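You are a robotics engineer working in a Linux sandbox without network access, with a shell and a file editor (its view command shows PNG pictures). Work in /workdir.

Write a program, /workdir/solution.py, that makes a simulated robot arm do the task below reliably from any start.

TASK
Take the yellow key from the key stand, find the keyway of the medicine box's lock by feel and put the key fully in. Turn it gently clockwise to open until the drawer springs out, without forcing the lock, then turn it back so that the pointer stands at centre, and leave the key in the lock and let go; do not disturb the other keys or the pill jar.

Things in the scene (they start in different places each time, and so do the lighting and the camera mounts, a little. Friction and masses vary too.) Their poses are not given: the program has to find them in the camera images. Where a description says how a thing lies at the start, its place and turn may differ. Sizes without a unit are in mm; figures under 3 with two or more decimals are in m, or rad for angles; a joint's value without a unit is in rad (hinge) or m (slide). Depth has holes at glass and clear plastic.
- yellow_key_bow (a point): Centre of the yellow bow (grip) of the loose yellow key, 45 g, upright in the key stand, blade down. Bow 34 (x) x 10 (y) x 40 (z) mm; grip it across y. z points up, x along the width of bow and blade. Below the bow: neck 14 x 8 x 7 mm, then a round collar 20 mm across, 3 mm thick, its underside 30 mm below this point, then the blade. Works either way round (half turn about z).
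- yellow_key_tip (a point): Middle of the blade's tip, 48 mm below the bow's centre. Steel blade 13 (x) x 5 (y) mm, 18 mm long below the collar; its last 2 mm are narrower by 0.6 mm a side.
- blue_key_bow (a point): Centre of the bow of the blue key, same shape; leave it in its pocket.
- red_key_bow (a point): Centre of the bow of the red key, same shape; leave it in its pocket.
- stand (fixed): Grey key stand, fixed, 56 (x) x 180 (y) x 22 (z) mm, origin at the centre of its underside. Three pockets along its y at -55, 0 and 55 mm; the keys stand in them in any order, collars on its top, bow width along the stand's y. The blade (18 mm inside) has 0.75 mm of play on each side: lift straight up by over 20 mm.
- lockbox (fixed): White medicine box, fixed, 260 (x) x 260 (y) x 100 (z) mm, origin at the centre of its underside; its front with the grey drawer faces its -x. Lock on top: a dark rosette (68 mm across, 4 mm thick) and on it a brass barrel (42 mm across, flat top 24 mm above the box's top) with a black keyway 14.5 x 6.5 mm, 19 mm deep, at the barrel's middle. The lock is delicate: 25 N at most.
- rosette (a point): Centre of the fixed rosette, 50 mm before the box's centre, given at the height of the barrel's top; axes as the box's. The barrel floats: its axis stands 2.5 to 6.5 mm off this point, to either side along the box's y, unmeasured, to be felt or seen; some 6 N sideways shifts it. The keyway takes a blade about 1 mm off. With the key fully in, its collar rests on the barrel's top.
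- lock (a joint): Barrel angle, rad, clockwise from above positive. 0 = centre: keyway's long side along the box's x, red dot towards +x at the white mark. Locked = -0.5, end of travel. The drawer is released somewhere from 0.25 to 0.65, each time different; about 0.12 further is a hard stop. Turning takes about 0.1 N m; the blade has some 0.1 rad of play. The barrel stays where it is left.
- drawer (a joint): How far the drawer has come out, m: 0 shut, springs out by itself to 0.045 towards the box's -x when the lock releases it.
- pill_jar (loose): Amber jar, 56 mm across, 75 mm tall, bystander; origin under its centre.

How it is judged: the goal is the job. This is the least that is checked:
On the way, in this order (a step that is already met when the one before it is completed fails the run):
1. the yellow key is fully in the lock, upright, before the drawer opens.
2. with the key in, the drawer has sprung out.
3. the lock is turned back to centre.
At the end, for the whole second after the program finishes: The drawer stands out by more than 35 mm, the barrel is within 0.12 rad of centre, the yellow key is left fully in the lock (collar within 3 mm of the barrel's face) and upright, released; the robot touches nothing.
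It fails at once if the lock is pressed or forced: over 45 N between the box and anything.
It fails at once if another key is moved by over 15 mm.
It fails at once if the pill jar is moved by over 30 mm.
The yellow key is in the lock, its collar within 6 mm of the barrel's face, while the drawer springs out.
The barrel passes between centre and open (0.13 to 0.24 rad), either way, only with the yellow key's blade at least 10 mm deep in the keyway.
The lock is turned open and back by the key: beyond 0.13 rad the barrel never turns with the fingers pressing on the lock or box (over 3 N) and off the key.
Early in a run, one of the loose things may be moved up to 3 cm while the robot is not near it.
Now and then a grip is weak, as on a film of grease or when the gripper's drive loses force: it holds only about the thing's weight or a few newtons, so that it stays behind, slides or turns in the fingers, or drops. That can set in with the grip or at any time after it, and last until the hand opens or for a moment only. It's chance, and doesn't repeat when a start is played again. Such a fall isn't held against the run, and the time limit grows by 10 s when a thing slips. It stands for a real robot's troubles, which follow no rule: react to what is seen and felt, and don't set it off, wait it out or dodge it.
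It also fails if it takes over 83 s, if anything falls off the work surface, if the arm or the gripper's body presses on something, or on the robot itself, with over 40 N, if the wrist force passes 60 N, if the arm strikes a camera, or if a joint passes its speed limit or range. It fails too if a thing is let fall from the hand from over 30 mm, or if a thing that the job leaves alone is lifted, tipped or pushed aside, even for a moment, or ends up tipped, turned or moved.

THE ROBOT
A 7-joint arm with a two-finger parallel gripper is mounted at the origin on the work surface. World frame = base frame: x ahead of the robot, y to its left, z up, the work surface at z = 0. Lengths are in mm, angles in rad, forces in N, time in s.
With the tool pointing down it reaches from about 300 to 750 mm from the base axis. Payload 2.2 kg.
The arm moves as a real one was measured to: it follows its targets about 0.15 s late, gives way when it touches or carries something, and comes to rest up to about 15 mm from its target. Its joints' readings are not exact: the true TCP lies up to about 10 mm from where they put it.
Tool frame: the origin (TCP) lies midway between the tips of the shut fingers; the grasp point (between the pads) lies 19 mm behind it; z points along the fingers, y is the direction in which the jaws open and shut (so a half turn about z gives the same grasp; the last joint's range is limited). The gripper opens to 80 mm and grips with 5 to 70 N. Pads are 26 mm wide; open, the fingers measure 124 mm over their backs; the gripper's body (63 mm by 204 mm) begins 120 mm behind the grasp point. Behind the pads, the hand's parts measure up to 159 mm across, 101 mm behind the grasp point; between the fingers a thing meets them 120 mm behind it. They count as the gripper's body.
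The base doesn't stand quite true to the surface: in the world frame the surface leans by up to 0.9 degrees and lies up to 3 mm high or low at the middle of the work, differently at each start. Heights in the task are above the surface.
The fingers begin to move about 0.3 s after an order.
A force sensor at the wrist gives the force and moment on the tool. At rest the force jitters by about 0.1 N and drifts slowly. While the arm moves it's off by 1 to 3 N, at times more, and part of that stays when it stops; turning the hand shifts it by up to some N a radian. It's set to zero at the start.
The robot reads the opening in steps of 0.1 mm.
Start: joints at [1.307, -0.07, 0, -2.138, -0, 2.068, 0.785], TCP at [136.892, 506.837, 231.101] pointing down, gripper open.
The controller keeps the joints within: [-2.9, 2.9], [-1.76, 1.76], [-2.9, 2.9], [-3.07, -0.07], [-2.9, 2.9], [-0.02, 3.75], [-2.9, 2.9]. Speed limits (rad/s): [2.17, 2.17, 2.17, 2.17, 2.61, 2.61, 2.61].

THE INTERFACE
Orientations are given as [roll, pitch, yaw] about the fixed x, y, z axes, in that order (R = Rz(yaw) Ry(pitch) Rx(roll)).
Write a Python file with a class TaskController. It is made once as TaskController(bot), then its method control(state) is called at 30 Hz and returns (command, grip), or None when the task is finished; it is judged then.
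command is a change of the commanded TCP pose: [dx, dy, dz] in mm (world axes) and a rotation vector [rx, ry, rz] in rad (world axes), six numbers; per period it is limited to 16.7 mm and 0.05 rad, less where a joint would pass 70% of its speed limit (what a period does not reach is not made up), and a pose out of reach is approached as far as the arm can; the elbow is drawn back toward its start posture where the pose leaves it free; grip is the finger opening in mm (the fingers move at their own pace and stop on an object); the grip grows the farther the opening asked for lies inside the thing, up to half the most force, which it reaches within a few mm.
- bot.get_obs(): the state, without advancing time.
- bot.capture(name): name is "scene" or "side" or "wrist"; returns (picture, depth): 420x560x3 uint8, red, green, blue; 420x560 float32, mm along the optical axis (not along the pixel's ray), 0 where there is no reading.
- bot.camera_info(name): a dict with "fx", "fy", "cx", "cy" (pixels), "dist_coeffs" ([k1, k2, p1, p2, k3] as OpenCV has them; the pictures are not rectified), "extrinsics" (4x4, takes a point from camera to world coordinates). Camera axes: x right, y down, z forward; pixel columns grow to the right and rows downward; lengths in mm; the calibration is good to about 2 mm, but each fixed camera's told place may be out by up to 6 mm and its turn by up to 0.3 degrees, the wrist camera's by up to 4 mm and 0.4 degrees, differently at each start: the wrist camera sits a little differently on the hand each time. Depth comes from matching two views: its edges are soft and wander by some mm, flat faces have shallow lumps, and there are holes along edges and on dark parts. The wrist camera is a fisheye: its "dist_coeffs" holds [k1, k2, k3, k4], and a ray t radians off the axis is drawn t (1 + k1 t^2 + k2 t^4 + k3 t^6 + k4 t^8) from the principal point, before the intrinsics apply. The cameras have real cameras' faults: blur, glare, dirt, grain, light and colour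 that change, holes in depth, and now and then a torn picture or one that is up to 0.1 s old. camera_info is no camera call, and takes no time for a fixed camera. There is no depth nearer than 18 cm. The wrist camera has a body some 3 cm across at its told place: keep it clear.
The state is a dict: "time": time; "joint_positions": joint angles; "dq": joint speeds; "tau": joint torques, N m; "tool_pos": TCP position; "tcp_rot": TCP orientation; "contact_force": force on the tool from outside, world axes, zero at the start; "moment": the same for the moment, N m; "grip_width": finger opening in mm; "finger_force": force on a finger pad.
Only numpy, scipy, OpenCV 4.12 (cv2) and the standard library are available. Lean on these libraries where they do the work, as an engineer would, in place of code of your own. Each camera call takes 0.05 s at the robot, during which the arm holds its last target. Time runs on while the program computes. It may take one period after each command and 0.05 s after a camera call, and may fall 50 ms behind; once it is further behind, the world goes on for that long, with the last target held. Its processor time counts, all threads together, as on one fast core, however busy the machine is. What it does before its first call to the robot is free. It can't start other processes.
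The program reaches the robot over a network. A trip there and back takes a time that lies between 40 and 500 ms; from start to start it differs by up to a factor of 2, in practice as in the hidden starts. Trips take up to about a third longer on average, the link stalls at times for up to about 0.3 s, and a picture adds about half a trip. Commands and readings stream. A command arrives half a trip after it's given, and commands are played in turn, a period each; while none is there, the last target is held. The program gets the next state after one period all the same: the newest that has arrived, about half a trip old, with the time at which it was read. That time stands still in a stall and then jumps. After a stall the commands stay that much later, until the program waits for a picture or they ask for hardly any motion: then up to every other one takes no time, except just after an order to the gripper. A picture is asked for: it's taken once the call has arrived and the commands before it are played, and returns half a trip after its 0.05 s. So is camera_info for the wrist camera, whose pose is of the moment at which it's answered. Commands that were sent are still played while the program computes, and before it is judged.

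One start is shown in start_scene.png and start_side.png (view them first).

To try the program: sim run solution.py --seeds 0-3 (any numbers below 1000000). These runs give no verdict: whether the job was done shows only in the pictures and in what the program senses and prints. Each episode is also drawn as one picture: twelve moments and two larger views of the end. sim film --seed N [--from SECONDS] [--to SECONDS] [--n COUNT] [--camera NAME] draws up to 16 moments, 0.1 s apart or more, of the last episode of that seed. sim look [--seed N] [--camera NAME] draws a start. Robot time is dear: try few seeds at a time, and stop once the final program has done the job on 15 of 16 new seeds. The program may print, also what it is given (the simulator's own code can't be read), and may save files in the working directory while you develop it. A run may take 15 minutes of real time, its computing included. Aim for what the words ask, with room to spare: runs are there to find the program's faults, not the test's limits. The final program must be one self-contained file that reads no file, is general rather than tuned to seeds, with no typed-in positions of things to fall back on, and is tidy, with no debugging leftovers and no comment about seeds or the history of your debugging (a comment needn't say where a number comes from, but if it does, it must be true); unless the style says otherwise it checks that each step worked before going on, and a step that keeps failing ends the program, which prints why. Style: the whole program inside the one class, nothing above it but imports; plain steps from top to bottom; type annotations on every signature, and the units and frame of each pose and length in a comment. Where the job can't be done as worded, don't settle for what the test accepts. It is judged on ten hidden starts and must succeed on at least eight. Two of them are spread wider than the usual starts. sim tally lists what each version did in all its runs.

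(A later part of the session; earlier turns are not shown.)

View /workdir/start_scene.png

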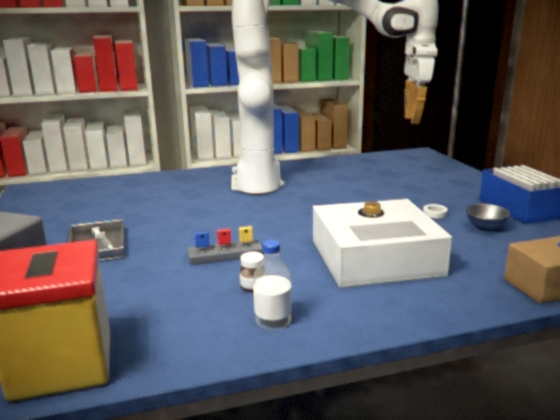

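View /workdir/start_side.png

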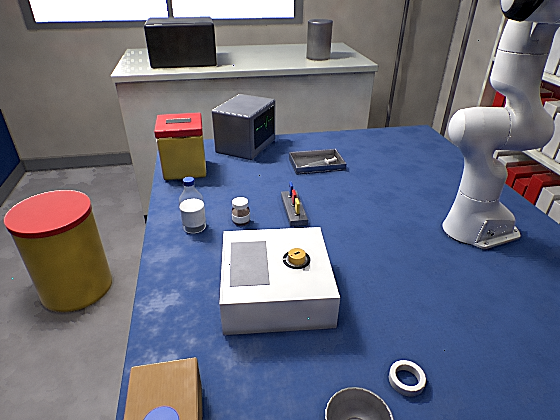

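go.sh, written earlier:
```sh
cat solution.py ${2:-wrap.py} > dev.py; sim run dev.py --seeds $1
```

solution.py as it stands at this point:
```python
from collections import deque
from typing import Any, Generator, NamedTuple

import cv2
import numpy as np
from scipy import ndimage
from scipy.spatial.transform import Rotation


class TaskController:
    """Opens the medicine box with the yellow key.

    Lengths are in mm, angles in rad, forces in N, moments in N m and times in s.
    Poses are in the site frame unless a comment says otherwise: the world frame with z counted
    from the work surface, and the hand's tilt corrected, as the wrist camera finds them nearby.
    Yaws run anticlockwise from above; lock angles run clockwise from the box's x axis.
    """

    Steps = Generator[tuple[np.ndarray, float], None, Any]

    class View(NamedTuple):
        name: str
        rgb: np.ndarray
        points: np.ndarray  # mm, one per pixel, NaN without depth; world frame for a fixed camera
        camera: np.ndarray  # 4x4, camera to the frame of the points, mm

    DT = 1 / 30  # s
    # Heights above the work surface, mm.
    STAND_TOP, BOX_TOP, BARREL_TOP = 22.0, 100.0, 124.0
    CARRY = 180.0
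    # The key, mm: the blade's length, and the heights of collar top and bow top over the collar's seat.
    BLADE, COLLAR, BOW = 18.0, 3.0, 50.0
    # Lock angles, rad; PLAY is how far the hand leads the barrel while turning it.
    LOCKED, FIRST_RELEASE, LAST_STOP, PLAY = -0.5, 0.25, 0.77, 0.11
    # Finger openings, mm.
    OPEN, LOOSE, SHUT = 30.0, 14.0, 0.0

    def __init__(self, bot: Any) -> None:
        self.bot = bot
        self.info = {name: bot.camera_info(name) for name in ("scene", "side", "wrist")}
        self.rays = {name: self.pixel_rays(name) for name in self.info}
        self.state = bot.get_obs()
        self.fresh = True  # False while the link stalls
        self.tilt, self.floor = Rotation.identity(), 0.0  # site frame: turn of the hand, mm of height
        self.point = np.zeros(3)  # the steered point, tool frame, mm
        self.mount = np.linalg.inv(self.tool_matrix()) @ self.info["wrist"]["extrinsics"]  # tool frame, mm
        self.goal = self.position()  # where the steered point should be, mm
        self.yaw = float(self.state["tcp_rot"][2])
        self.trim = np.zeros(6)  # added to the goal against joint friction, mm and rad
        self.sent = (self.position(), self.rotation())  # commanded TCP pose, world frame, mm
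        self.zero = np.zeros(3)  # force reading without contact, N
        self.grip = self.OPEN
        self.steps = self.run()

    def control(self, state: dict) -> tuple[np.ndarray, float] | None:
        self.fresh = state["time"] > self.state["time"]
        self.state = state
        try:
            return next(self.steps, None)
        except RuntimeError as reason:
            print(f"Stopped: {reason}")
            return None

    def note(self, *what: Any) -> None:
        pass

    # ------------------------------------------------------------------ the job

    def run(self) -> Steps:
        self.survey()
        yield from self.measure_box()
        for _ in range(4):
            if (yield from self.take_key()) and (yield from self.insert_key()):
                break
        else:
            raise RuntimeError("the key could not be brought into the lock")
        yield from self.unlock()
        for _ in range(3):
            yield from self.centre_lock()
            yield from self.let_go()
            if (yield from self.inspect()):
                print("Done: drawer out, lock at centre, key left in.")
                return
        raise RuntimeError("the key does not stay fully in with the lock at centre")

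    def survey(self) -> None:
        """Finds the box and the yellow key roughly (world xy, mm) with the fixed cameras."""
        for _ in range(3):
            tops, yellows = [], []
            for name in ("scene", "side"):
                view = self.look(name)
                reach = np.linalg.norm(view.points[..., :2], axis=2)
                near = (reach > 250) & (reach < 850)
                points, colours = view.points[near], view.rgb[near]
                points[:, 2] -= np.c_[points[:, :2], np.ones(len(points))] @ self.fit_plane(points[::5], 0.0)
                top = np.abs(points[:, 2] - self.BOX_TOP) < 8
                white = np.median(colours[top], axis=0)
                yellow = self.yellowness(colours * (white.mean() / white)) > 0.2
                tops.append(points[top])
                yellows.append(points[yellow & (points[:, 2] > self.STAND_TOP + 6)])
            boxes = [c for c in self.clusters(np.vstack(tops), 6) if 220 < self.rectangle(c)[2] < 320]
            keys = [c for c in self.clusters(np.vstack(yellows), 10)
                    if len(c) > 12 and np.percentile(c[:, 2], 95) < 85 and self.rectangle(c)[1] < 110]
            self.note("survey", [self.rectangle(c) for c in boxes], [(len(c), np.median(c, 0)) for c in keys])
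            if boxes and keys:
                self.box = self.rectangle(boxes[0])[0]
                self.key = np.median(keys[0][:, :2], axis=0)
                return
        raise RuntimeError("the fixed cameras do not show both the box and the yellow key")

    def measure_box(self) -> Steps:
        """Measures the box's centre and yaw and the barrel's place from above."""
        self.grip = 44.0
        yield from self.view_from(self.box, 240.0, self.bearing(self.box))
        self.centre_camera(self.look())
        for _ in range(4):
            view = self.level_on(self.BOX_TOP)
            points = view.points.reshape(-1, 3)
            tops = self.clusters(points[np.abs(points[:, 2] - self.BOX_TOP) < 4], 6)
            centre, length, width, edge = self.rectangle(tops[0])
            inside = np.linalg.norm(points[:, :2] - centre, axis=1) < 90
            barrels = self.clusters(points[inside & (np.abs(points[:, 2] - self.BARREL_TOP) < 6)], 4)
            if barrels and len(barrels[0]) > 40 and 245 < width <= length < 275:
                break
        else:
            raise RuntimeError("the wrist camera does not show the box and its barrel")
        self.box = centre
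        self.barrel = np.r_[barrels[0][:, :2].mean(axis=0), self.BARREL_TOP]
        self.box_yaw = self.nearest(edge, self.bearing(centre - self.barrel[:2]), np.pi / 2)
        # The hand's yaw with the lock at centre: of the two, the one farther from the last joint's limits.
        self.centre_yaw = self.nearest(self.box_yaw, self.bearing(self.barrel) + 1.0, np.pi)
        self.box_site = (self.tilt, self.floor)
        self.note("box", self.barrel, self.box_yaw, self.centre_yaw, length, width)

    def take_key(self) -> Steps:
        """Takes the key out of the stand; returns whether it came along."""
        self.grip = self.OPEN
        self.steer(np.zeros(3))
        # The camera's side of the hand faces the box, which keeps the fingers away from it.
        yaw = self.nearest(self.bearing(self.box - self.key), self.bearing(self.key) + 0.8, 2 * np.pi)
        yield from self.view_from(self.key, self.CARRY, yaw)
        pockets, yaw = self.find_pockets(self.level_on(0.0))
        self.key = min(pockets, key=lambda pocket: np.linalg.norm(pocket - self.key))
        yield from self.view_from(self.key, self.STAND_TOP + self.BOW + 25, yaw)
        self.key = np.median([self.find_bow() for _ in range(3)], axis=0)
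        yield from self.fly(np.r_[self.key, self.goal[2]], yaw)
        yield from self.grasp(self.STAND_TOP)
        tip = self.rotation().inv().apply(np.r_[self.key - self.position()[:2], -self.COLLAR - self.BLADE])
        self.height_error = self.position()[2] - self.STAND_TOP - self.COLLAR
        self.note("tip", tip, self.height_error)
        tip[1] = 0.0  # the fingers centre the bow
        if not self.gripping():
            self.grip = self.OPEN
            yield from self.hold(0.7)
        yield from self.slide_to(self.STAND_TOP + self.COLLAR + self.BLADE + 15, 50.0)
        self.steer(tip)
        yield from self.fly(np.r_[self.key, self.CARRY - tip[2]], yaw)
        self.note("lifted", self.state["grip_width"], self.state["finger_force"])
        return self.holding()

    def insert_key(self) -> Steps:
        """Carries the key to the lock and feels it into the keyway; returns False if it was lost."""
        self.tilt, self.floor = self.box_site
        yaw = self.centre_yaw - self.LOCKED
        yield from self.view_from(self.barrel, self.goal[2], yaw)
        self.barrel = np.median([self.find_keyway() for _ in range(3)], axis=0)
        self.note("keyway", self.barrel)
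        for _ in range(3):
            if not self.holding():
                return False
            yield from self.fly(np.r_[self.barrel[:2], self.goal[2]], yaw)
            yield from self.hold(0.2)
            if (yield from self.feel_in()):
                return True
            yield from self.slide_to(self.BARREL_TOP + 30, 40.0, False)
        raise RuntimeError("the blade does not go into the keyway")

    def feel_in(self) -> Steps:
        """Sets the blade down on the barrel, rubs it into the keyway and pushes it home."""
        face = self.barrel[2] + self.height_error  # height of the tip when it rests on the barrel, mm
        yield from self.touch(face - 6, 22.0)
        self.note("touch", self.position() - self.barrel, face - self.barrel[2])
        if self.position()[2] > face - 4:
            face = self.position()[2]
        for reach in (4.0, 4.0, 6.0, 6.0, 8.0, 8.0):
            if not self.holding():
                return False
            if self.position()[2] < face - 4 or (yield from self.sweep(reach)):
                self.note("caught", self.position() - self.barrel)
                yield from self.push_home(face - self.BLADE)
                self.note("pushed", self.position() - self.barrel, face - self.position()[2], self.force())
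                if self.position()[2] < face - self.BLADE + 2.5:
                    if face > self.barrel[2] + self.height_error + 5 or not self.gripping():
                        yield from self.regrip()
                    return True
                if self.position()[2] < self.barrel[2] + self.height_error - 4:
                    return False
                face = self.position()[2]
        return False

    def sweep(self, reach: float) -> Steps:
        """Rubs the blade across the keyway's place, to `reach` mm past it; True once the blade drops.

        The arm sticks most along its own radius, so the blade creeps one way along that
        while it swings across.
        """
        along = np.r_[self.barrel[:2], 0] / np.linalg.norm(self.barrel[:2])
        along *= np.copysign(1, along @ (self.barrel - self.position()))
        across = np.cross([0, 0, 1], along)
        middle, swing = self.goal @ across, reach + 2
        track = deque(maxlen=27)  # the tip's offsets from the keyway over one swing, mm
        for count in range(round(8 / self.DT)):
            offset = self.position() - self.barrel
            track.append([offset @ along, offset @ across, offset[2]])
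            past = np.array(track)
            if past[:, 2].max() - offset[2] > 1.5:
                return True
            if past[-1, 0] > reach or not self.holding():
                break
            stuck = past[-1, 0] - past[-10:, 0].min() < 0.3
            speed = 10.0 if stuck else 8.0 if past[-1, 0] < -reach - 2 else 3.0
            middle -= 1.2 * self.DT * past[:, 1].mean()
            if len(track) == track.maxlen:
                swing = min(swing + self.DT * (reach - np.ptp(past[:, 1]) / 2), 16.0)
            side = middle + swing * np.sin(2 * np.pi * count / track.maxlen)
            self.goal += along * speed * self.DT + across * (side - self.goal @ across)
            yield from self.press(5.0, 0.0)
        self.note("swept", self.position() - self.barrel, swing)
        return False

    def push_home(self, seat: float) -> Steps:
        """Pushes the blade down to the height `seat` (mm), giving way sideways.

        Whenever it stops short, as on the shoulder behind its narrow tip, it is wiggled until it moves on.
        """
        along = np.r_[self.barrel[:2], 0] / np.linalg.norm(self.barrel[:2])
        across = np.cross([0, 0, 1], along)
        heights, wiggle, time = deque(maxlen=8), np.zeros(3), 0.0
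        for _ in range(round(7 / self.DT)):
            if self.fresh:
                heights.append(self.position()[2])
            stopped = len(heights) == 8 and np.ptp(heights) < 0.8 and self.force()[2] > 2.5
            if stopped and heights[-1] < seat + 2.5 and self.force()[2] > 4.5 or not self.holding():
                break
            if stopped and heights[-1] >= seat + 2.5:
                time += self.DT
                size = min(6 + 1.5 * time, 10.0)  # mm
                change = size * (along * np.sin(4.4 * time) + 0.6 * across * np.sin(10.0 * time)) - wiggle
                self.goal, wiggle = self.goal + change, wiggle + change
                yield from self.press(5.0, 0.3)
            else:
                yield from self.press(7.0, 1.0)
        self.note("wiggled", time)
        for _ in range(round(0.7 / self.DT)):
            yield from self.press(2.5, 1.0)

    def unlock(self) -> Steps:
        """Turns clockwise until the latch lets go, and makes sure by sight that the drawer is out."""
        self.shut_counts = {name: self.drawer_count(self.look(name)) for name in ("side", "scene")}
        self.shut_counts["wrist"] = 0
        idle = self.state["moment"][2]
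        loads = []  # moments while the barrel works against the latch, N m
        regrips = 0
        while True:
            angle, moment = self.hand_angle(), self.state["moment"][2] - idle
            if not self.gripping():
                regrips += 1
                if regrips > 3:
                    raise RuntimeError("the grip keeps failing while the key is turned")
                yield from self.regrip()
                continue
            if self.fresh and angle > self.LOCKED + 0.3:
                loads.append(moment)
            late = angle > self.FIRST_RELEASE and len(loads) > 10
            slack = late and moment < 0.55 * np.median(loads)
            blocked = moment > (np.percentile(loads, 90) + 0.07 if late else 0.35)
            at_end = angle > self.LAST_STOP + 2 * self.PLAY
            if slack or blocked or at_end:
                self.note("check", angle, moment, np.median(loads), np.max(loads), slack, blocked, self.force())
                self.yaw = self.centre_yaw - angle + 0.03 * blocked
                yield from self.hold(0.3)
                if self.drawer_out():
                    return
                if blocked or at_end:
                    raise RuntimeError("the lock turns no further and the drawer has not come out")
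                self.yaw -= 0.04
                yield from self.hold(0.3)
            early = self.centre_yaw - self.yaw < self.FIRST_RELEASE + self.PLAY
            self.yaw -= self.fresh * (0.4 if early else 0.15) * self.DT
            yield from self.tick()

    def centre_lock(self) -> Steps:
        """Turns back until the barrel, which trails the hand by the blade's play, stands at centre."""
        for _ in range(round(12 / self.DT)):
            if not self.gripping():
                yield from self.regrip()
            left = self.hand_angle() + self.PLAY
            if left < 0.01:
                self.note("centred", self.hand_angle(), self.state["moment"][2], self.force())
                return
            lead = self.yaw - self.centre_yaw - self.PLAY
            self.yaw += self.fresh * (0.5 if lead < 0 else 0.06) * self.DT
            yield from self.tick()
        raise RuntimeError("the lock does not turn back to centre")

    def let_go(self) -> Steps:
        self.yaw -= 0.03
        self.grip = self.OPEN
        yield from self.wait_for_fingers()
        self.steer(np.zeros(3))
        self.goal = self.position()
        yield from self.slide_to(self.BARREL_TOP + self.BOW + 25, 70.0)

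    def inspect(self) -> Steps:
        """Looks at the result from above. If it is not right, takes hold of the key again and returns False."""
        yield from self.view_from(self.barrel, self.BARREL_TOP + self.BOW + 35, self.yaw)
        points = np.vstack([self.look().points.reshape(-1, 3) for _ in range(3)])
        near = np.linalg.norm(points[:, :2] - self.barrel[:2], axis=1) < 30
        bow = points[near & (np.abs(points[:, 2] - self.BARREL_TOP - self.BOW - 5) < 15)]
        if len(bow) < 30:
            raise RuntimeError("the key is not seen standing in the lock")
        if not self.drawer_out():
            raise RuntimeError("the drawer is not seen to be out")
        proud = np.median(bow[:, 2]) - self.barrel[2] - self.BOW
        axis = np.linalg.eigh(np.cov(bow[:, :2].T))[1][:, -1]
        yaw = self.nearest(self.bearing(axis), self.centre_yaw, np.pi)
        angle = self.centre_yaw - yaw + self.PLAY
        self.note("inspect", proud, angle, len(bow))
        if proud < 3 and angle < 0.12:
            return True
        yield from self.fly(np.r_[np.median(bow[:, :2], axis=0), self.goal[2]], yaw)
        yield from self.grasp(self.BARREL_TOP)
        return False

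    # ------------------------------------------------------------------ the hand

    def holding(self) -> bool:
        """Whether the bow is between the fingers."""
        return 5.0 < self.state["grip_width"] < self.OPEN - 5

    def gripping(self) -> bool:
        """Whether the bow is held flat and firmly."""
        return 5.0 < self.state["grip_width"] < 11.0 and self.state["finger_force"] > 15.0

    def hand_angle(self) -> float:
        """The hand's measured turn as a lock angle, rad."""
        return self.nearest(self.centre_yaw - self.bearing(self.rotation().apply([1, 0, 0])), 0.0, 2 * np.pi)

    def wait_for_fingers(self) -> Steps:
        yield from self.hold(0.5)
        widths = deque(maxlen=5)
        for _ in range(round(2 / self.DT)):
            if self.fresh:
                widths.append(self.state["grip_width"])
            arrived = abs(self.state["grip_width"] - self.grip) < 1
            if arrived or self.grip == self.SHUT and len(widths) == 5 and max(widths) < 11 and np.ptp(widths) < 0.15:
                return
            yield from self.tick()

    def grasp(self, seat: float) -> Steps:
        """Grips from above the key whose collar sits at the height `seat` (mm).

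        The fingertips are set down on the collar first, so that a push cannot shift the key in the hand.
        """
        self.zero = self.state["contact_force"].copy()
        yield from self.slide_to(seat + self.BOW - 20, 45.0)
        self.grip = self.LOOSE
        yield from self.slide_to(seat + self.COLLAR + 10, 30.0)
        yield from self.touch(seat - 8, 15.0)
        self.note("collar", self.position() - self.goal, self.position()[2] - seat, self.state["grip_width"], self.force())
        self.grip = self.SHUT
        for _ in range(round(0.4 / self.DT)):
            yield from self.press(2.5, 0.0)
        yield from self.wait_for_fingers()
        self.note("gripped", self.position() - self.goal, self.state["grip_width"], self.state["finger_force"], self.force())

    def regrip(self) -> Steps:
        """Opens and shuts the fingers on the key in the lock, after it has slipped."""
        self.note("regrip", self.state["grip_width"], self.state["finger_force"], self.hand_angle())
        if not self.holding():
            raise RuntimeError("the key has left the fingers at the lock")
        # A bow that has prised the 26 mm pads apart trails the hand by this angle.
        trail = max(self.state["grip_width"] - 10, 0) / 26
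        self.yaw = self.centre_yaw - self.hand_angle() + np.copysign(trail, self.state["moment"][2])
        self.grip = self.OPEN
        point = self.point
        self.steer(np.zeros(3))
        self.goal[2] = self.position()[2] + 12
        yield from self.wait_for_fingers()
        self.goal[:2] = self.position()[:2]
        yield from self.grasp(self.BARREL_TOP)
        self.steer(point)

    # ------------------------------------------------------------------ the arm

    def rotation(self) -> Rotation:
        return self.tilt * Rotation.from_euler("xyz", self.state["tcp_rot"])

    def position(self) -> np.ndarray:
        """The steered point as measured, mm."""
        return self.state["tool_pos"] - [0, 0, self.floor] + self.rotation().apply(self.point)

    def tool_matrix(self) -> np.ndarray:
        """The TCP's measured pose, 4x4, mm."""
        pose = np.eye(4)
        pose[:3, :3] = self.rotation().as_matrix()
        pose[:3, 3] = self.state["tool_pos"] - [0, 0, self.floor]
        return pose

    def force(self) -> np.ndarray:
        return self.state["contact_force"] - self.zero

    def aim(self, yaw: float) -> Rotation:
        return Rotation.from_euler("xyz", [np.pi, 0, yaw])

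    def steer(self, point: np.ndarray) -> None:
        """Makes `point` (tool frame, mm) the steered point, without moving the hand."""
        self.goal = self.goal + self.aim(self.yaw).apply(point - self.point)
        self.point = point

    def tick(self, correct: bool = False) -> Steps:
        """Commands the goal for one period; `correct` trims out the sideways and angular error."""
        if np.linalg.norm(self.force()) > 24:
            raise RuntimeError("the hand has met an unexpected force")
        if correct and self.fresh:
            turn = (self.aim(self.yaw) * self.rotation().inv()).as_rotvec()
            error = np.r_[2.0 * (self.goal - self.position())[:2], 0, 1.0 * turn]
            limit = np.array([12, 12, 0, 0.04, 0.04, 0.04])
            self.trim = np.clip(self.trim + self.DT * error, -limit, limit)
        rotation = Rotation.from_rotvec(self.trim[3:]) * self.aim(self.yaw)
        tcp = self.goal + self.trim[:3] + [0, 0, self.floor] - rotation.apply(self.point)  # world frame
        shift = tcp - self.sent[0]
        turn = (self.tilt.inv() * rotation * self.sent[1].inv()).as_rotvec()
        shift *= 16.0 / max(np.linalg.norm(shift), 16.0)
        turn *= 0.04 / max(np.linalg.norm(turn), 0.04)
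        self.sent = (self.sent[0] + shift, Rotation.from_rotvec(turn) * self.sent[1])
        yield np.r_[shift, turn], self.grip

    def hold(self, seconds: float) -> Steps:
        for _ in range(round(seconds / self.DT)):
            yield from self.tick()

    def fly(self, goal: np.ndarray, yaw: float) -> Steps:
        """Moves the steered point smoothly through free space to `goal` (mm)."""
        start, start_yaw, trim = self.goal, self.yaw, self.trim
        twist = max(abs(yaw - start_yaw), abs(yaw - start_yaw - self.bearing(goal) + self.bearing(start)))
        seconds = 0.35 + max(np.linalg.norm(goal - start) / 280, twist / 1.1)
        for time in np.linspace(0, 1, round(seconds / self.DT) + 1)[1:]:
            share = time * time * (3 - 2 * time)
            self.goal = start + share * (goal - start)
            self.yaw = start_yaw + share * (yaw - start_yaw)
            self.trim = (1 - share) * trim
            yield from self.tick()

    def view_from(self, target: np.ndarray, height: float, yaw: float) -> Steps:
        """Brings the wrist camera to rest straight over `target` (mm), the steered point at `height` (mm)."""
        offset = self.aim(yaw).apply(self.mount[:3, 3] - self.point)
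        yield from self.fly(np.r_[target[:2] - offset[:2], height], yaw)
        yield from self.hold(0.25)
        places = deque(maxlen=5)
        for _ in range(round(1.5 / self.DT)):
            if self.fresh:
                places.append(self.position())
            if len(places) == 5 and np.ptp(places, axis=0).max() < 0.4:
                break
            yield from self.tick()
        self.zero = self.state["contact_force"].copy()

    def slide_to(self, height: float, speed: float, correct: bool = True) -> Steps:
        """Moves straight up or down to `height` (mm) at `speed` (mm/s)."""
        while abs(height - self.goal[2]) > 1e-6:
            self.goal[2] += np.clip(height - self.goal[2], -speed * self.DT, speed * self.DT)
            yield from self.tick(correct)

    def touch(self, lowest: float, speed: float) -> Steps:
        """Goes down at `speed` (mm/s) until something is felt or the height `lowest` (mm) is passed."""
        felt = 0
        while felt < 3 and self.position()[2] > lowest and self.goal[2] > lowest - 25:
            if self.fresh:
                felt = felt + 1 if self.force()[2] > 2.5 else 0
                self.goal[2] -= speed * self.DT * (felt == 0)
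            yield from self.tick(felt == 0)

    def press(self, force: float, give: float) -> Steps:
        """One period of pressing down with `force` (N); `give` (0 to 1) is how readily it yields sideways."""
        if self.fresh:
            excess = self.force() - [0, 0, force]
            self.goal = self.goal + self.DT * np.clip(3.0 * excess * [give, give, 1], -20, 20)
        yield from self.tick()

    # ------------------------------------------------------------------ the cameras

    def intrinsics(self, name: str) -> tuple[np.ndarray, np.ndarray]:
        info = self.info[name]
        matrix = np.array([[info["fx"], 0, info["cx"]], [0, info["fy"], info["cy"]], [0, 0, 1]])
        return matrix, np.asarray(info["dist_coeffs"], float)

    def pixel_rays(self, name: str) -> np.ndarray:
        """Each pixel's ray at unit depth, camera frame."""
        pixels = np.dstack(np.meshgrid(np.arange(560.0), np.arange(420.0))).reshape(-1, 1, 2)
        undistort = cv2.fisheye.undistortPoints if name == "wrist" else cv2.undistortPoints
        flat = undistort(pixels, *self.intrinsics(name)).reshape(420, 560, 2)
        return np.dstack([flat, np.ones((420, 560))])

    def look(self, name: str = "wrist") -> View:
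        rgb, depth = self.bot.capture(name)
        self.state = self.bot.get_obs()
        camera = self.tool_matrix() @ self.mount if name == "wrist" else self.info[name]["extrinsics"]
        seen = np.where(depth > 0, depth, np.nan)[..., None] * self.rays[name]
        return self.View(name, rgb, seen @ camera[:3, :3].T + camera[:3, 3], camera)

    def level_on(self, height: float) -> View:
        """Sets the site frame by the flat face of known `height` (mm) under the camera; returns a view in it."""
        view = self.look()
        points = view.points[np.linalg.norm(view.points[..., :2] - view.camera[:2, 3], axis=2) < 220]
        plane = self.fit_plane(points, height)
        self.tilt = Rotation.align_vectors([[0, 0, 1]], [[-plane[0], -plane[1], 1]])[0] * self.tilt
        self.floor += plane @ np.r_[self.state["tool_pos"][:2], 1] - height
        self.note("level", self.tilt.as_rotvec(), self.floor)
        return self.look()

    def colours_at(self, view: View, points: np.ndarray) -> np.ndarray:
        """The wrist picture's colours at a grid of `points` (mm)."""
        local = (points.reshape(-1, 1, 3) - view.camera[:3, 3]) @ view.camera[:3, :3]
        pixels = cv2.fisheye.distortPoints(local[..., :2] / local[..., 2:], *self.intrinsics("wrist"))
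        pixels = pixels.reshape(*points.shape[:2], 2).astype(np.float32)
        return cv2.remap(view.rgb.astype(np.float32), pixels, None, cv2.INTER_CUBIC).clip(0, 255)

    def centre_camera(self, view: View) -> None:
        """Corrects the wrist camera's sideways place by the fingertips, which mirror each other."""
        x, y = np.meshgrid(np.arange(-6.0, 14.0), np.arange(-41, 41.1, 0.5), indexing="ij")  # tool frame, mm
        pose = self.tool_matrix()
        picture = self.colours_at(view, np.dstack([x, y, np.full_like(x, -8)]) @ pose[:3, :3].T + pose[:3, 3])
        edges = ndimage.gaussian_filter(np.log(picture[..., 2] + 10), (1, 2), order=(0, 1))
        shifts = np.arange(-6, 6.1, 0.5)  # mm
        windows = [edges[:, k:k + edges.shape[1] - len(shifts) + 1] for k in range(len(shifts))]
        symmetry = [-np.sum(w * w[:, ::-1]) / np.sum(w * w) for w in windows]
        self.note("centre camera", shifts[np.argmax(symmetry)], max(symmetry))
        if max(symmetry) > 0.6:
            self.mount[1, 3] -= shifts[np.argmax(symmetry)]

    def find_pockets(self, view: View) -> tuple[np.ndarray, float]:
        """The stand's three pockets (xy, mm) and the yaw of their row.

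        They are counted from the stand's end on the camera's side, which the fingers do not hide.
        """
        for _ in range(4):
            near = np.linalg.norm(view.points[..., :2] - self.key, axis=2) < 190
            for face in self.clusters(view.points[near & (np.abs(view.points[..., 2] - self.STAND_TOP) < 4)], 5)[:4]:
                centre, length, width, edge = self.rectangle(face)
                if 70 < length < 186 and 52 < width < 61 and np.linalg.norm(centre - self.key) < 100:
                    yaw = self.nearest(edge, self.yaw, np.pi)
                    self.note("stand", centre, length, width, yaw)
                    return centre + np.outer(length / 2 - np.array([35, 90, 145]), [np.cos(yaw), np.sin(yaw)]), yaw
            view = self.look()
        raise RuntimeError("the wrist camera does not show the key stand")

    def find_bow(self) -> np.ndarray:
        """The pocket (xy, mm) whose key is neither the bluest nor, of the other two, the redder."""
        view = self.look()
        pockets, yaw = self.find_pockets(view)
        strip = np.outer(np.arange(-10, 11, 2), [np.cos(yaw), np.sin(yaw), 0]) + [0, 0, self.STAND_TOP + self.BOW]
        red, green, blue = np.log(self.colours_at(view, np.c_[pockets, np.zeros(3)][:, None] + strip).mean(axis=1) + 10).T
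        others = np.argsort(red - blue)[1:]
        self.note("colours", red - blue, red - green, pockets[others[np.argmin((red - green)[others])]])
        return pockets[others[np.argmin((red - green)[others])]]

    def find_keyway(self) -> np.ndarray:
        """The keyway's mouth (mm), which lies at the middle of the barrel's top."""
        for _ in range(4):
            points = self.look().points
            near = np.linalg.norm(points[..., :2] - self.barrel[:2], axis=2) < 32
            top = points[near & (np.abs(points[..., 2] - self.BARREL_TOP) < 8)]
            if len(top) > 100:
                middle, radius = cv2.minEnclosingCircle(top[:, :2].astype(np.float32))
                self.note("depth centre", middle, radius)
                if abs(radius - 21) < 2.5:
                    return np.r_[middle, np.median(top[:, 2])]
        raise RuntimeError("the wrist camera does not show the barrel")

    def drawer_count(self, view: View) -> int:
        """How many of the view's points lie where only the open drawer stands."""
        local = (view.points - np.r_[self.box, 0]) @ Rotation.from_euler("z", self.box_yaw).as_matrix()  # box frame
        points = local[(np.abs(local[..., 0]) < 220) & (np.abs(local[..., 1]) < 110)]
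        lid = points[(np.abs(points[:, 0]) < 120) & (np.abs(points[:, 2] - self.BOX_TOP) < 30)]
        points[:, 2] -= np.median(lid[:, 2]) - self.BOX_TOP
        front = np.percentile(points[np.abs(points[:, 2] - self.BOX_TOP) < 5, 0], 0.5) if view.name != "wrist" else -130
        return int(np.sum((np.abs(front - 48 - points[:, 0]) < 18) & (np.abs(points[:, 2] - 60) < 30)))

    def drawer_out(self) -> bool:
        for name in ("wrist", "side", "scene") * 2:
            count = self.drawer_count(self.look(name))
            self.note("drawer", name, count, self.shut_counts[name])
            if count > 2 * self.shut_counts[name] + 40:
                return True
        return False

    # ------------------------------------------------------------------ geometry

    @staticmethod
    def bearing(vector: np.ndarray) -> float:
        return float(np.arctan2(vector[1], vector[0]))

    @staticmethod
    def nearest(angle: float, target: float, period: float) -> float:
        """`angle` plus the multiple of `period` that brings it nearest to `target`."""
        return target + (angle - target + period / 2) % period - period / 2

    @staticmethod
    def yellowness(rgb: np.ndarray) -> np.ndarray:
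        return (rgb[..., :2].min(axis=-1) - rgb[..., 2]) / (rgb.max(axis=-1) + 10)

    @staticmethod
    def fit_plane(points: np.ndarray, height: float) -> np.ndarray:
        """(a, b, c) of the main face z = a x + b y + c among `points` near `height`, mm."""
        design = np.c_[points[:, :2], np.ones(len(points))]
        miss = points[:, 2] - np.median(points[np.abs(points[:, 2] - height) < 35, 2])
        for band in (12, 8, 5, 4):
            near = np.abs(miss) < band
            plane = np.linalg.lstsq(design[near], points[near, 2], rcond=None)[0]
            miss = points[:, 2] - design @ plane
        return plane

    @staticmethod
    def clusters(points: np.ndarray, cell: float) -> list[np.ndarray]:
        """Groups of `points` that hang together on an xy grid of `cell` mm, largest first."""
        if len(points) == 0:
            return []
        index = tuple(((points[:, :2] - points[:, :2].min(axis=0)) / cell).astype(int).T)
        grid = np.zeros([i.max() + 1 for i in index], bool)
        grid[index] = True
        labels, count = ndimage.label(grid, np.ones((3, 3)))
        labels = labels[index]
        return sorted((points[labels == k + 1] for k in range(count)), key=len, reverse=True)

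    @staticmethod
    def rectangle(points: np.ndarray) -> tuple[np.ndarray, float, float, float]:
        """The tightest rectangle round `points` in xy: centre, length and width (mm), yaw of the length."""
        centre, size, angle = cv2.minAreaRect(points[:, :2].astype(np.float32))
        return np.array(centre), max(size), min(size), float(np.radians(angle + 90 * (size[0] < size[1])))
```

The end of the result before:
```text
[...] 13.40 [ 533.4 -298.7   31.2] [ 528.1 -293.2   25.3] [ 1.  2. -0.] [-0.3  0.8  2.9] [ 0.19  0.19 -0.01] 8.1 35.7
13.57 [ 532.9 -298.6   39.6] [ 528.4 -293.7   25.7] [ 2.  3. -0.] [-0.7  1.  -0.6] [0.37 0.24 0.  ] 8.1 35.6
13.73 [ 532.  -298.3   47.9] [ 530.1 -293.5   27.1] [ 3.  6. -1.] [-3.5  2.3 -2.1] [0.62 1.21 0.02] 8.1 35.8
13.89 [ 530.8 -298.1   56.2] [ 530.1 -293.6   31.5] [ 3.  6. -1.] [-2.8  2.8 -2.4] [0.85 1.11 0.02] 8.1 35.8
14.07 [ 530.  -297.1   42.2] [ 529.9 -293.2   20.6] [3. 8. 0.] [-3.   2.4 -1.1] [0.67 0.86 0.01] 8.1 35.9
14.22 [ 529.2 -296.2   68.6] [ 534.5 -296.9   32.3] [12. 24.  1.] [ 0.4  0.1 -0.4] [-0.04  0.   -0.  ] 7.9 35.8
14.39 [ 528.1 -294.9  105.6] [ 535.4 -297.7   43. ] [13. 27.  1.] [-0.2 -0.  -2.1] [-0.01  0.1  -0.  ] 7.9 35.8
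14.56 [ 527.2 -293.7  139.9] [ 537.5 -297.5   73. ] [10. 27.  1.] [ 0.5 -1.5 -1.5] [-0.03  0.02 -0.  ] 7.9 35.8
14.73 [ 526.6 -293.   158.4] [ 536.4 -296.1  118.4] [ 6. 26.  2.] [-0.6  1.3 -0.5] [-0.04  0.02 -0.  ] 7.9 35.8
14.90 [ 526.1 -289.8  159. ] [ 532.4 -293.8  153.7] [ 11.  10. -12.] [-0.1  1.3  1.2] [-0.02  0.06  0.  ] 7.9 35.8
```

```bash
cd /workdir; cp solution.py v3.py; cat > ed.py <<'E'
import re
s=open('solution.py').read()
def fn(name,new):
    global s
    m=re.search(r'    def %s\(.*?(?=\n    (def |@static|# -----))'%name,s,re.S); assert m,name
    s=s[:m.start()]+new.strip('\n')+('\n' if new else '')+s[m.end()+(0 if new else 1):]
def rep(a,b):
    global s
    assert s.count(a)==1,a
    s=s.replace(a,b)
def save(): open('solution.py','w').write(s)
E
python3 - <<'E'
from ed import *
rep("-0.5, 0.25, 0.77, 0.11","-0.5, 0.25, 0.77, 0.15")
rep("OPEN, LOOSE, SHUT = 30.0, 14.0, 0.0","WIDE, OPEN, LOOSE, SHUT = 58.0, 30.0, 14.0, 0.0")
rep('''        self.trim = np.zeros(6)''','''        self.lean = 0.0  # the hand's turn about its jaws' axis; positive dips the camera's side
        self.trim = np.zeros(6)''')
rep('''        self.grip = self.OPEN
        self.steps''','''        self.grip = self.OPEN
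        self.in_stand = True
        self.last_held = np.zeros(2)  # where the key was last felt between the fingers, xy, mm
        self.steps''')
rep('''        self.state = state
        try''','''        self.state = state
        if self.holding():
            self.last_held = self.position()[:2]
        try''')
fn('run','''
    def run(self) -> Steps:
        self.survey()
        yield from self.measure_box()
        for _ in range(5):
            in_hand = yield from (self.take_key() if self.in_stand else self.raise_fallen_key())
            if in_hand and (yield from self.insert_key()):
                break
            print("The key is not in the hand; fetching it again.")
        else:
            raise RuntimeError("the key could not be brought into the lock")
        opened = False
        for _ in range(3):
            if not opened:
                yield from self.unlock()
            yield from self.centre_lock()
            yield from self.let_go()
            bow, yaw = self.find_bow_in_lock()
            opened = self.drawer_out()
            fully_in = bow[2] < self.barrel[2] + self.BOW + 3
            centred = self.centre_yaw - yaw + self.PLAY < 0.13
            self.note("inspect", bow - self.barrel, self.centre_yaw - yaw + self.PLAY)
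            if opened and fully_in and centred:
                print("Done: drawer out, lock at centre, key left in.")
                return
            print(f"Not right yet (drawer out: {opened}, key fully in: {fully_in}, lock at centre: {centred}).")
            yield from self.grasp_in_lock(bow, yaw)
        self.grip = self.OPEN
        yield from self.let_go()
        raise RuntimeError("three tries did not leave the drawer out and the key in at centre")
''')
fn('take_key','''
    def take_key(self) -> Steps:
        """Takes the key out of the stand; returns whether it came along."""
        self.grip = self.OPEN
        self.steer(np.zeros(3))
        # The camera's side of the hand faces the box, which keeps the fingers away from it.
        yaw = self.nearest(self.bearing(self.box - self.key), self.bearing(self.key) + 0.8, 2 * np.pi)
        yield from self.view_from(self.key, self.CARRY, yaw)
        pockets, yaw = self.find_pockets(self.level_on(0.0))
        self.key = min(pockets, key=lambda pocket: np.linalg.norm(pocket - self.key))
        yield from self.view_from(self.key, self.STAND_TOP + self.BOW + 25, yaw)
        views = [self.look() for _ in range(3)]
        self.key = np.median([self.find_yellow_pocket(view) for view in views], axis=0)
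        if len(self.bow_points(views, np.r_[self.key, self.STAND_TOP])) < 30:
            self.in_stand, self.last_held = False, self.key
            return False
        yield from self.fly(np.r_[self.key, self.goal[2]], yaw)
        yield from self.grasp(self.STAND_TOP)
        tip = self.rotation().inv().apply(np.r_[self.key - self.position()[:2], -self.COLLAR - self.BLADE])
        self.height_error = self.position()[2] - self.STAND_TOP - self.COLLAR  # felt less seen, mm
        self.note("tip", tip, self.height_error)
        if not self.gripping():
            self.grip = self.OPEN
            yield from self.wait_for_fingers()
        self.steer(tip * [1, 0, 1])  # the fingers centre the bow between them
        yield from self.slide_to(self.STAND_TOP + 20, 50.0)
        yield from self.fly(np.r_[self.key, self.CARRY - tip[2]], yaw)
        self.note("lifted", self.state["grip_width"], self.state["finger_force"])
        self.in_stand = not self.holding()
        return self.holding()

    def raise_fallen_key(self) -> Steps:
        """Gets a key that lies flat upright in the hand; returns whether it stayed there.

        The key is laid on the box, pointing at the barrel, and taken again by its edges
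        with the hand leaning one way; leaning the other way then points the blade down.
        """
        self.grip = self.WIDE
        self.steer(np.zeros(3))
        yield from self.fly(np.r_[self.goal[:2], self.CARRY + 40], self.yaw)
        bow, heading = yield from self.seek_fallen_key()
        middle = self.bearing(bow) + 0.8  # the hand's yaw with the last joint in mid range
        yaw = np.clip(self.nearest(heading + np.pi, middle, 2 * np.pi), middle - 2.7, middle + 2.7)
        yield from self.fly(np.r_[bow[:2], self.goal[2]], yaw)
        if not (yield from self.pinch(bow, yaw, 0.0)):
            return False
        yield from self.fly(np.r_[bow[:2], self.BOX_TOP + 60], yaw)

        self.tilt, self.floor = self.box_site
        yaw = self.nearest(self.box_yaw - self.LOCKED + np.pi / 2, self.bearing(self.barrel) + 0.8, np.pi)
        ahead = np.array([np.cos(yaw), np.sin(yaw), 0])
        bow = np.r_[self.barrel[:2], self.BOX_TOP] + 88 * ahead
        yield from self.fly(bow + [0, 0, 60], yaw)
        if not self.holding():
            return False
        yield from self.lower_onto(self.BOX_TOP)
        bow[:2] = self.position()[:2]
        self.grip = self.WIDE
        yield from self.wait_for_fingers()
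        yield from self.fly(bow + [0, 0, 35], yaw)

        self.steer(np.array([13.0, 0, 0]))  # the pads' corner that leads when the hand leans
        if not (yield from self.pinch(bow, yaw, np.pi / 4)):
            return False
        # Lying on its collar and the end of its bow, the key points 0.1 rad upward, its tip 12 mm high.
        tip = np.r_[(bow - 48 * ahead - self.position())[:2], 12.0]
        self.steer(self.point + self.rotation().inv().apply(tip) * [1, 0, 1])
        yield from self.fly(self.goal + [0, 0, 70], yaw, np.pi / 4)
        yield from self.fly(self.goal, yaw, -np.pi / 4 - 0.1)
        return self.holding()

    def seek_fallen_key(self) -> Steps:
        """Looks round the place where the key was lost; returns what `find_fallen_key` finds from close by."""
        yaw = self.bearing(self.last_held)
        for turn in (0.8, -0.8, 2.4):
            behind = 50 * np.array([np.cos(yaw + turn), np.sin(yaw + turn)])
            yield from self.view_from(self.last_held - behind, self.CARRY + 40, yaw + turn)
            found = self.find_fallen_key(self.level_on(0.0))
            if found:
                yield from self.view_from(found[0], self.BOX_TOP + 60, self.yaw)
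                return self.find_fallen_key(self.level_on(found[0][2])) or found
        raise RuntimeError("the key is not seen lying flat and free")
''')
fn('insert_key','''
    def insert_key(self) -> Steps:
        """Carries the key to the lock and feels it into the keyway; returns False if it was lost."""
        self.tilt, self.floor = self.box_site
        yaw = self.yaw if self.lean else self.centre_yaw - self.LOCKED
        yield from self.view_from(self.barrel, self.goal[2], yaw)
        if self.lean:
            self.level_on(self.BOX_TOP)
        keyway = np.median([self.find_keyway() for _ in range(3)], axis=0)
        self.note("keyway", keyway)
        for _ in range(3):
            if not self.holding():
                return False
            yield from self.fly(np.r_[keyway[:2], self.goal[2]], yaw, self.lean)
            yield from self.hold(0.2)
            face = keyway[2] + self.height_error  # height of the tip when it rests on the barrel, mm
            depth = yield from self.feel_in(keyway, face)
            if depth > 8 and self.holding():
                self.barrel = keyway if not self.lean else self.barrel
                seated = depth > self.BLADE - 4 and abs(face - self.BLADE - self.position()[2]) < 5
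                if self.lean or not seated:
                    yield from self.regrip()
                return True
            yield from self.slide_to(self.BARREL_TOP + 35, 40.0)
        raise RuntimeError("the blade does not go into the keyway")
''')
fn('feel_in','''
    def feel_in(self, keyway: np.ndarray, face: float) -> Steps:
        """Sets the blade down near `keyway` (mm), rubs it in and pushes it home; returns its depth, mm."""
        dropped = not (yield from self.touch(face - 9, 20.0))
        self.note("touch", self.position() - keyway, face - keyway[2])
        if not dropped:
            face = self.position()[2]
        for reach in (4.0, 4.0, 6.0, 8.0):
            if self.holding() and (dropped or (yield from self.sweep(keyway, reach))):
                self.note("caught", self.position() - keyway)
                yield from self.push_home(face - self.BLADE)
                self.note("pushed", self.position() - keyway, face - self.position()[2], self.force())
                break
        return face - self.position()[2]
''')
rep("def sweep(self, reach: float)","def sweep(self, keyway: np.ndarray, reach: float)")
rep("""Rubs the blade across the keyway's place, to `reach` mm past it; True""","""Rubs the blade across `keyway` (mm), to `reach` mm past it; True""")
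rep('''        along = np.r_[self.barrel[:2], 0] / np.linalg.norm(self.barrel[:2])
        along *= np.copysign(1, along @ (self.barrel - self.position()))''','''        along = np.r_[keyway[:2], 0] / np.linalg.norm(keyway[:2])
        along *= np.copysign(1, along @ (keyway - self.position()))''')
rep("offset = self.position() - self.barrel","offset = self.position() - keyway")
rep('self.note("swept", self.position() - self.barrel','self.note("swept", self.position() - keyway')
rep('''            if stopped and heights[-1] < seat + 2.5 and self.force()[2] > 4.5 or not self.holding():
                break
            if stopped and heights[-1] >= seat + 2.5:
''','''            home = self.position()[2] < seat + 1.5 + min(2 * time, 2.5)
            if stopped and home and self.force()[2] > 4.5 or not self.holding():
                break
            if stopped and not home:
''')
rep("round(7 / self.DT)","round(6 / self.DT)")
fn('unlock','''
    def unlock(self) -> Steps:
        """Turns clockwise until the latch lets go and the drawer is seen out, or until the lock resists."""
        self.shut_count = self.drawer_count(self.look("side"))
        loads = []  # moments while the barrel works against the latch, N m
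        while True:
            if not self.gripping():
                yield from self.regrip()
                if self.drawer_out():
                    return
            angle, moment = self.hand_angle(), self.state["moment"][2]
            if self.fresh and angle > self.LOCKED + 2 * self.PLAY:
                loads.append(moment)
            late = angle > self.FIRST_RELEASE + self.PLAY / 2 and len(loads) > 10
            slack = late and moment < 0.55 * np.median(loads)
            blocked = moment > (np.percentile(loads, 90) + 0.08 if late else 0.36)
            at_end = self.centre_yaw - self.yaw > self.LAST_STOP + 2 * self.PLAY
            if slack or blocked or at_end:
                self.note("check", angle, moment, np.median(loads), np.max(loads), slack, blocked, self.force())
                self.yaw = self.centre_yaw - angle + 0.03 * blocked
                yield from self.hold(0.3)
                if blocked or at_end or self.drawer_out():
                    return
                self.yaw -= 0.07
                yield from self.hold(0.4)
            early = self.centre_yaw - self.yaw < self.FIRST_RELEASE + self.PLAY
            self.yaw -= self.fresh * (0.4 if early else 0.15) * self.DT
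            yield from self.tick()
''')
fn('let_go','''
    def let_go(self) -> Steps:
        """Leaves the key in the lock and brings the wrist camera over it."""
        self.grip = self.WIDE if self.lean else self.OPEN
        yield from self.wait_for_fingers()
        self.steer(np.zeros(3))
        self.goal = self.position()
        yield from self.slide_to(self.BARREL_TOP + self.BOW + 25, 70.0)
        if self.lean:
            self.tilt, self.floor = self.box_site
            yield from self.fly(self.goal + [0, 0, 15], self.centre_yaw - self.LOCKED)
        yield from self.view_from(self.barrel, self.BARREL_TOP + self.BOW + 35, self.yaw)
''')
fn('inspect','')
rep('''        return 5.0 < self.state["grip_width"] < self.OPEN - 5''','''        return self.grip == self.SHUT and self.state["grip_width"] > 5.0''')
rep('''return 5.0 < self.state["grip_width"] < 11.0 and''','''return self.holding() and self.state["grip_width"] < 11.0 and''')
fn('wait_for_fingers','''
    def wait_for_fingers(self) -> Steps:
        """Waits until the fingers reach their opening or come to rest on something."""
        start, widths = self.state["grip_width"], deque(maxlen=5)
        for _ in range(round(2 / self.DT)):
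            if self.fresh:
                widths.append(self.state["grip_width"])
            resting = len(widths) == 5 and np.ptp(widths) < 0.15 and abs(widths[-1] - start) > 1
            if resting or abs(self.state["grip_width"] - self.grip) < 1:
                return
            yield from self.tick()
''')
rep('''        yield from self.touch(seat - 8, 15.0)
''','''        if not (yield from self.touch(seat - 8, 15.0)):
            raise RuntimeError("the fingertips do not find the key's collar")
''')
rep("round(0.4 / self.DT)","round(0.25 / self.DT)")
fn('regrip','''
    def grasp_in_lock(self, bow: np.ndarray, yaw: float) -> Steps:
        """Grips the key in the lock, its bow's top at `bow` (mm), and pushes it home."""
        self.grip = self.OPEN
        yield from self.fly(np.r_[bow[:2], self.goal[2]], yaw)
        yield from self.grasp(bow[2] - self.BOW)
        if not self.holding():
            raise RuntimeError("the fingers missed the key in the lock")
        seat = self.position()[2] - (bow[2] - self.BOW - self.barrel[2])
        yield from self.push_home(seat)

    def regrip(self) -> Steps:
        """Lets go of the key in the lock and takes it afresh from above."""
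        self.note("regrip", self.state["grip_width"], self.state["finger_force"], self.hand_angle())
        self.regrips += 1
        if self.regrips > 4:
            raise RuntimeError("the grip on the key in the lock keeps failing")
        yield from self.let_go()
        yield from self.grasp_in_lock(*self.find_bow_in_lock())

    def lower_onto(self, surface: float) -> Steps:
        """Lowers the steered point until it is felt to meet the face at the height `surface` (mm)."""
        self.zero = self.state["contact_force"].copy()
        yield from self.slide_to(surface + 12, 50.0)
        if not (yield from self.touch(surface - 12, 18.0)) or self.position()[2] > surface + 9:
            raise RuntimeError("the fingers do not come down where they should beside the fallen key")
        for _ in range(round(0.25 / self.DT)):
            yield from self.press(1.0, 0.0)

    def pinch(self, bow: np.ndarray, yaw: float, lean: float) -> Steps:
        """Grips by its edges the bow that lies flat over the point `bow` (mm); returns whether it is held."""
        yield from self.fly(bow + [0, 0, 40], yaw, lean)
        yield from self.hold(0.3)
        yield from self.lower_onto(bow[2])
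        self.grip = self.SHUT
        yield from self.wait_for_fingers()
        self.note("pinched", self.position() - bow, self.state["grip_width"], self.state["finger_force"], self.force())
        return self.holding()
''')
rep('''        self.in_stand = True
''','''        self.in_stand, self.regrips = True, 0
''')
rep('''    def aim(self, yaw: float) -> Rotation:
        return Rotation.from_euler("xyz", [np.pi, 0, yaw])''','''    def aim(self, yaw: float) -> Rotation:
        return Rotation.from_euler("xyz", [np.pi, self.lean, yaw])''')
fn('fly','''
    def fly(self, goal: np.ndarray, yaw: float, lean: float = 0.0) -> Steps:
        """Moves the steered point smoothly through free space to `goal` (mm)."""
        start, start_yaw, start_lean, trim = self.goal, self.yaw, self.lean, self.trim
        twist = max(abs(yaw - start_yaw), abs(yaw - start_yaw - self.bearing(goal) + self.bearing(start)))
        seconds = 0.35 + max(np.linalg.norm(goal - start) / 280, np.hypot(twist / 1.1, (lean - start_lean) / 0.65))
        for time in np.linspace(0, 1, round(seconds / self.DT) + 1)[1:]:
            share = time * time * (3 - 2 * time)
            self.goal = goal + (1 - share) * (start - goal)
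            self.yaw = yaw + (1 - share) * (start_yaw - yaw)
            self.lean = lean + (1 - share) * (start_lean - lean)
            self.trim = (1 - share) * trim
            yield from self.tick()
''')
rep('''        """Brings the wrist camera to rest straight over `target` (mm), the steered point at `height` (mm)."""
        offset = self.aim(yaw).apply(self.mount[:3, 3] - self.point)
        yield from self.fly(np.r_[target[:2] - offset[:2], height], yaw)
''','''        """Brings the wrist camera to rest straight over `target` (mm), the steered point at `height` (mm).

        A leaning hand looks at the target from the side, over the steered point.
        """
        offset = 50 * self.aim(yaw).apply([1, 0, 0]) if self.lean else self.aim(yaw).apply(self.mount[:3, 3] - self.point)
        yield from self.fly(np.r_[target[:2] - offset[:2], height], yaw, self.lean)
''')
rep("def slide_to(self, height: float, speed: float, correct: bool = True)","def slide_to(self, height: float, speed: float)")
rep('''speed * self.DT)
            yield from self.tick(correct)''','''speed * self.DT)
            yield from self.tick(True)''')
rep('''until something is felt or the height `lowest` (mm) is passed."""''','''to the height `lowest` (mm) at most; returns whether it felt something."""''')
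rep('''            yield from self.tick(felt == 0)
''','''            yield from self.tick(felt == 0)
        return felt > 0
''')
rep('''    def find_bow(self) -> np.ndarray:''','''    def find_yellow_pocket(self, view: View) -> np.ndarray:''')
rep('''        view = self.look()
        pockets, yaw = self.find_pockets(view)
''','''        pockets, yaw = self.find_pockets(view)
''')
rep('''    def find_keyway(self)''','''    def bow_points(self, views: list[View], seat: np.ndarray) -> np.ndarray:
        """The points (mm) on top of the bow of a key that stands at `seat` (mm), or not far above it."""
        points = np.vstack([view.points[np.abs(view.points[..., 2] - seat[2] - self.BOW - 5) < 12] for view in views])
        return points[np.linalg.norm(points[:, :2] - seat[:2], axis=1) < 27]

    def find_bow_in_lock(self) -> tuple[np.ndarray, float]:
        """The middle of the bow's top (mm) and the yaw of its width."""
        points = self.bow_points([self.look() for _ in range(3)], self.barrel)
        if len(points) < 30:
            raise RuntimeError("the key is not seen standing in the lock")
        axis = np.linalg.eigh(np.cov(points[:, :2].T))[1][:, -1]
        bow = np.r_[self.rectangle(points)[0], np.median(points[:, 2])]
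        return bow, self.nearest(self.bearing(axis), self.yaw, np.pi)

    def find_fallen_key(self, view: View) -> tuple[np.ndarray, float] | None:
        """A key lying on the work surface or the box: the point under its bow (mm) and its blade's bearing."""
        points = view.points[np.linalg.norm(view.points[..., :2] - view.camera[:2, 3], axis=2) < 300]
        local = (points - np.r_[self.box, 0]) @ Rotation.from_euler("z", self.box_yaw).as_matrix()  # box frame
        off_box = np.abs(local[:, :2]).max(axis=1) > 135
        off_lock = np.linalg.norm(points[:, :2] - self.barrel[:2], axis=1) > 30
        best, found = 0.05, None
        for surface, free in ((0.0, off_box), (self.BOX_TOP, off_lock)):
            for shape in self.clusters(points[free & (np.abs(points[:, 2] - surface - 17) < 11)], 4)[:12]:
                centre, length, width, edge = self.rectangle(shape)
                if 50 < length < 76 and 28 < width < 42:
                    heading = self.nearest(edge, self.bearing(centre - shape[:, :2].mean(axis=0)), np.pi)
                    bow = centre - (length / 2 - 20) * np.array([np.cos(heading), np.sin(heading)])
                    yellow = self.yellowness(np.median(self.colours_at(view, shape[:, None]), axis=(0, 1)))
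                    self.note("fallen", bow, surface, length, width, heading, yellow)
                    if yellow > best:
                        best, found = yellow, (np.r_[bow, surface], heading)
        return found

    def find_keyway(self)''')
fn('drawer_out','''
    def drawer_out(self) -> bool:
        for name in ("wrist", "side") * 2:
            count = self.drawer_count(self.look(name))
            self.note("drawer", name, count, self.shut_count)
            if count > 40 + 2 * self.shut_count * (name == "side"):
                return True
        return False
''')
save()
E
cp wrap.py wrap3.py; cat >> wrap3.py <<'E'
_W=TaskController
class TaskController(_W):
    "opens the hand for a moment in transit"
    t0=None
    def insert_key(s):
        if s.t0 is None: s.t0=s.state['time']+[0.9,1.25,1.7][s.id%3]
        return (yield from super().insert_key())
    def control(s,state):
        r=super().control(state)
        if r and s.t0 and s.t0-.4<state['time']<s.t0-.15: return r[0],16.
        return r
E
sh go.sh 13-14 wrap3.py | grep -v -e depth -e stand -e colours
```

```text
seed 13: ran (48.46 s, 0.44 s of it while the program computed)
  peaks (forces smoothed over 0.04 s; joint_speed as a share of its limit): {'wrist_N': 9.53, 'joint_speed': 0.55}
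  printed:
    id 747332
    0.6 survey [(array([592.291, 197.812]), 279.4665222167969, 274.3984069824219, 1.419671255996715)] [(208, array([ 518.124, -275.762,   50.024])), (16, array([587.868, 450.135,  47.718]))]
    3.5 centre camera 2.5 0.9140734
    3.6 level [0.002 0.021 0.   ] 7.418
    3.7 box [555.433 205.221 124.   ] -0.159 -0.159 260.35 259.746
    6.6 level [0.012 0.003 0.   ] 5.524
    12.4 collar [ 0.64  -0.462  5.466] 0.466 13.986 [-0.522  0.264  3.661]
    13.0 gripped [ 1.427 -0.62   4.191] 8.064 35.92 [-0.219  0.31   4.402]
    13.0 tip [ 0.718 -1.425 20.997] -2.491
    14.7 lifted 8.064 35.931
    18.5 keyway [554.638 205.343 123.583]
    The key is not in the hand; fetching it again.
    20.8 level [0.003 0.015 0.   ] 7.187
    20.9 fallen [424.907 156.401] 0.0 66.239 39.565 3.302 0.26771653
    22.6 level [-0.001  0.016 -0.   ] 7.347
    22.8 fallen [424.328 155.347] 0.0 66.735 33.415 -3.034 0.30769232
    28.4 pinched [ 2.129  1.269 -2.326] 31.5 35.887 [-0.117  0.293  3.605]
    40.3 pinched [ 3.442  1.066 -3.432] 31.248 35.817 [ 0.512 -0.334  3.643]
    46.5 level [ 0.038 -0.01   0.   ] 2.918
    Stopped: the wrist camera does not show the barrel
seed 14: ran (34.29 s, 0.5 s of it while the program computed)
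  peaks (forces smoothed over 0.04 s; joint_speed as a share of its limit): {'wrist_N': 11.38, 'joint_speed': 0.56}
  printed:
    id 739235
    0.6 survey [(array([530.895, 192.907]), 270.1382141113281, 266.81396484375, 1.2916849271716326)] [(232, array([ 497.193, -223.643,   49.354]))]
    3.5 centre camera 0.5 0.72437805
    3.6 level [0.006 0.032 0.   ] 1.452
    3.8 box [489.135 203.694 124.   ] -0.315 2.826 262.021 260.749
    6.7 level [0.023 0.013 0.   ] 4.222
    12.5 collar [ 0.256 -0.257  4.3  ] 2.3 13.986 [-0.254 -0.098  4.442]
    13.2 gripped [ 1.625 -0.109  2.767] 8.064 36.01 [0.136 0.378 4.337]
    13.2 tip [ 0.505 -1.635 20.993] -0.549
    14.8 lifted 7.938 36.059
    18.2 keyway [491.857 205.139 125.118]
    21.8 touch [ -0.288  -0.008 -10.   ] -0.549
    21.8 caught [ -0.288  -0.008 -10.   ]
    22.5 wiggled 0.0
    23.2 pushed [  0.218   0.368 -19.623] 19.074 [-2.193 -0.815  8.072]
    27.1 check 0.499 0.071 0.155 0.193 True False [ 0.322 -0.174 -0.011]
    27.5 drawer wrist 199 0
    29.2 centred -0.142 -0.057 [0.931 0.117 0.115]
    32.9 drawer wrist 864 0
    32.9 inspect [ 0.034 -1.191 49.86 ] 0.055
    Done: drawer out, lock at centre, key left in.
seed 13 drawn, picture: /workdir/pics/film_23_13.png
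seed 14 drawn, picture: /workdir/pics/film_23_14.png
2 run
```

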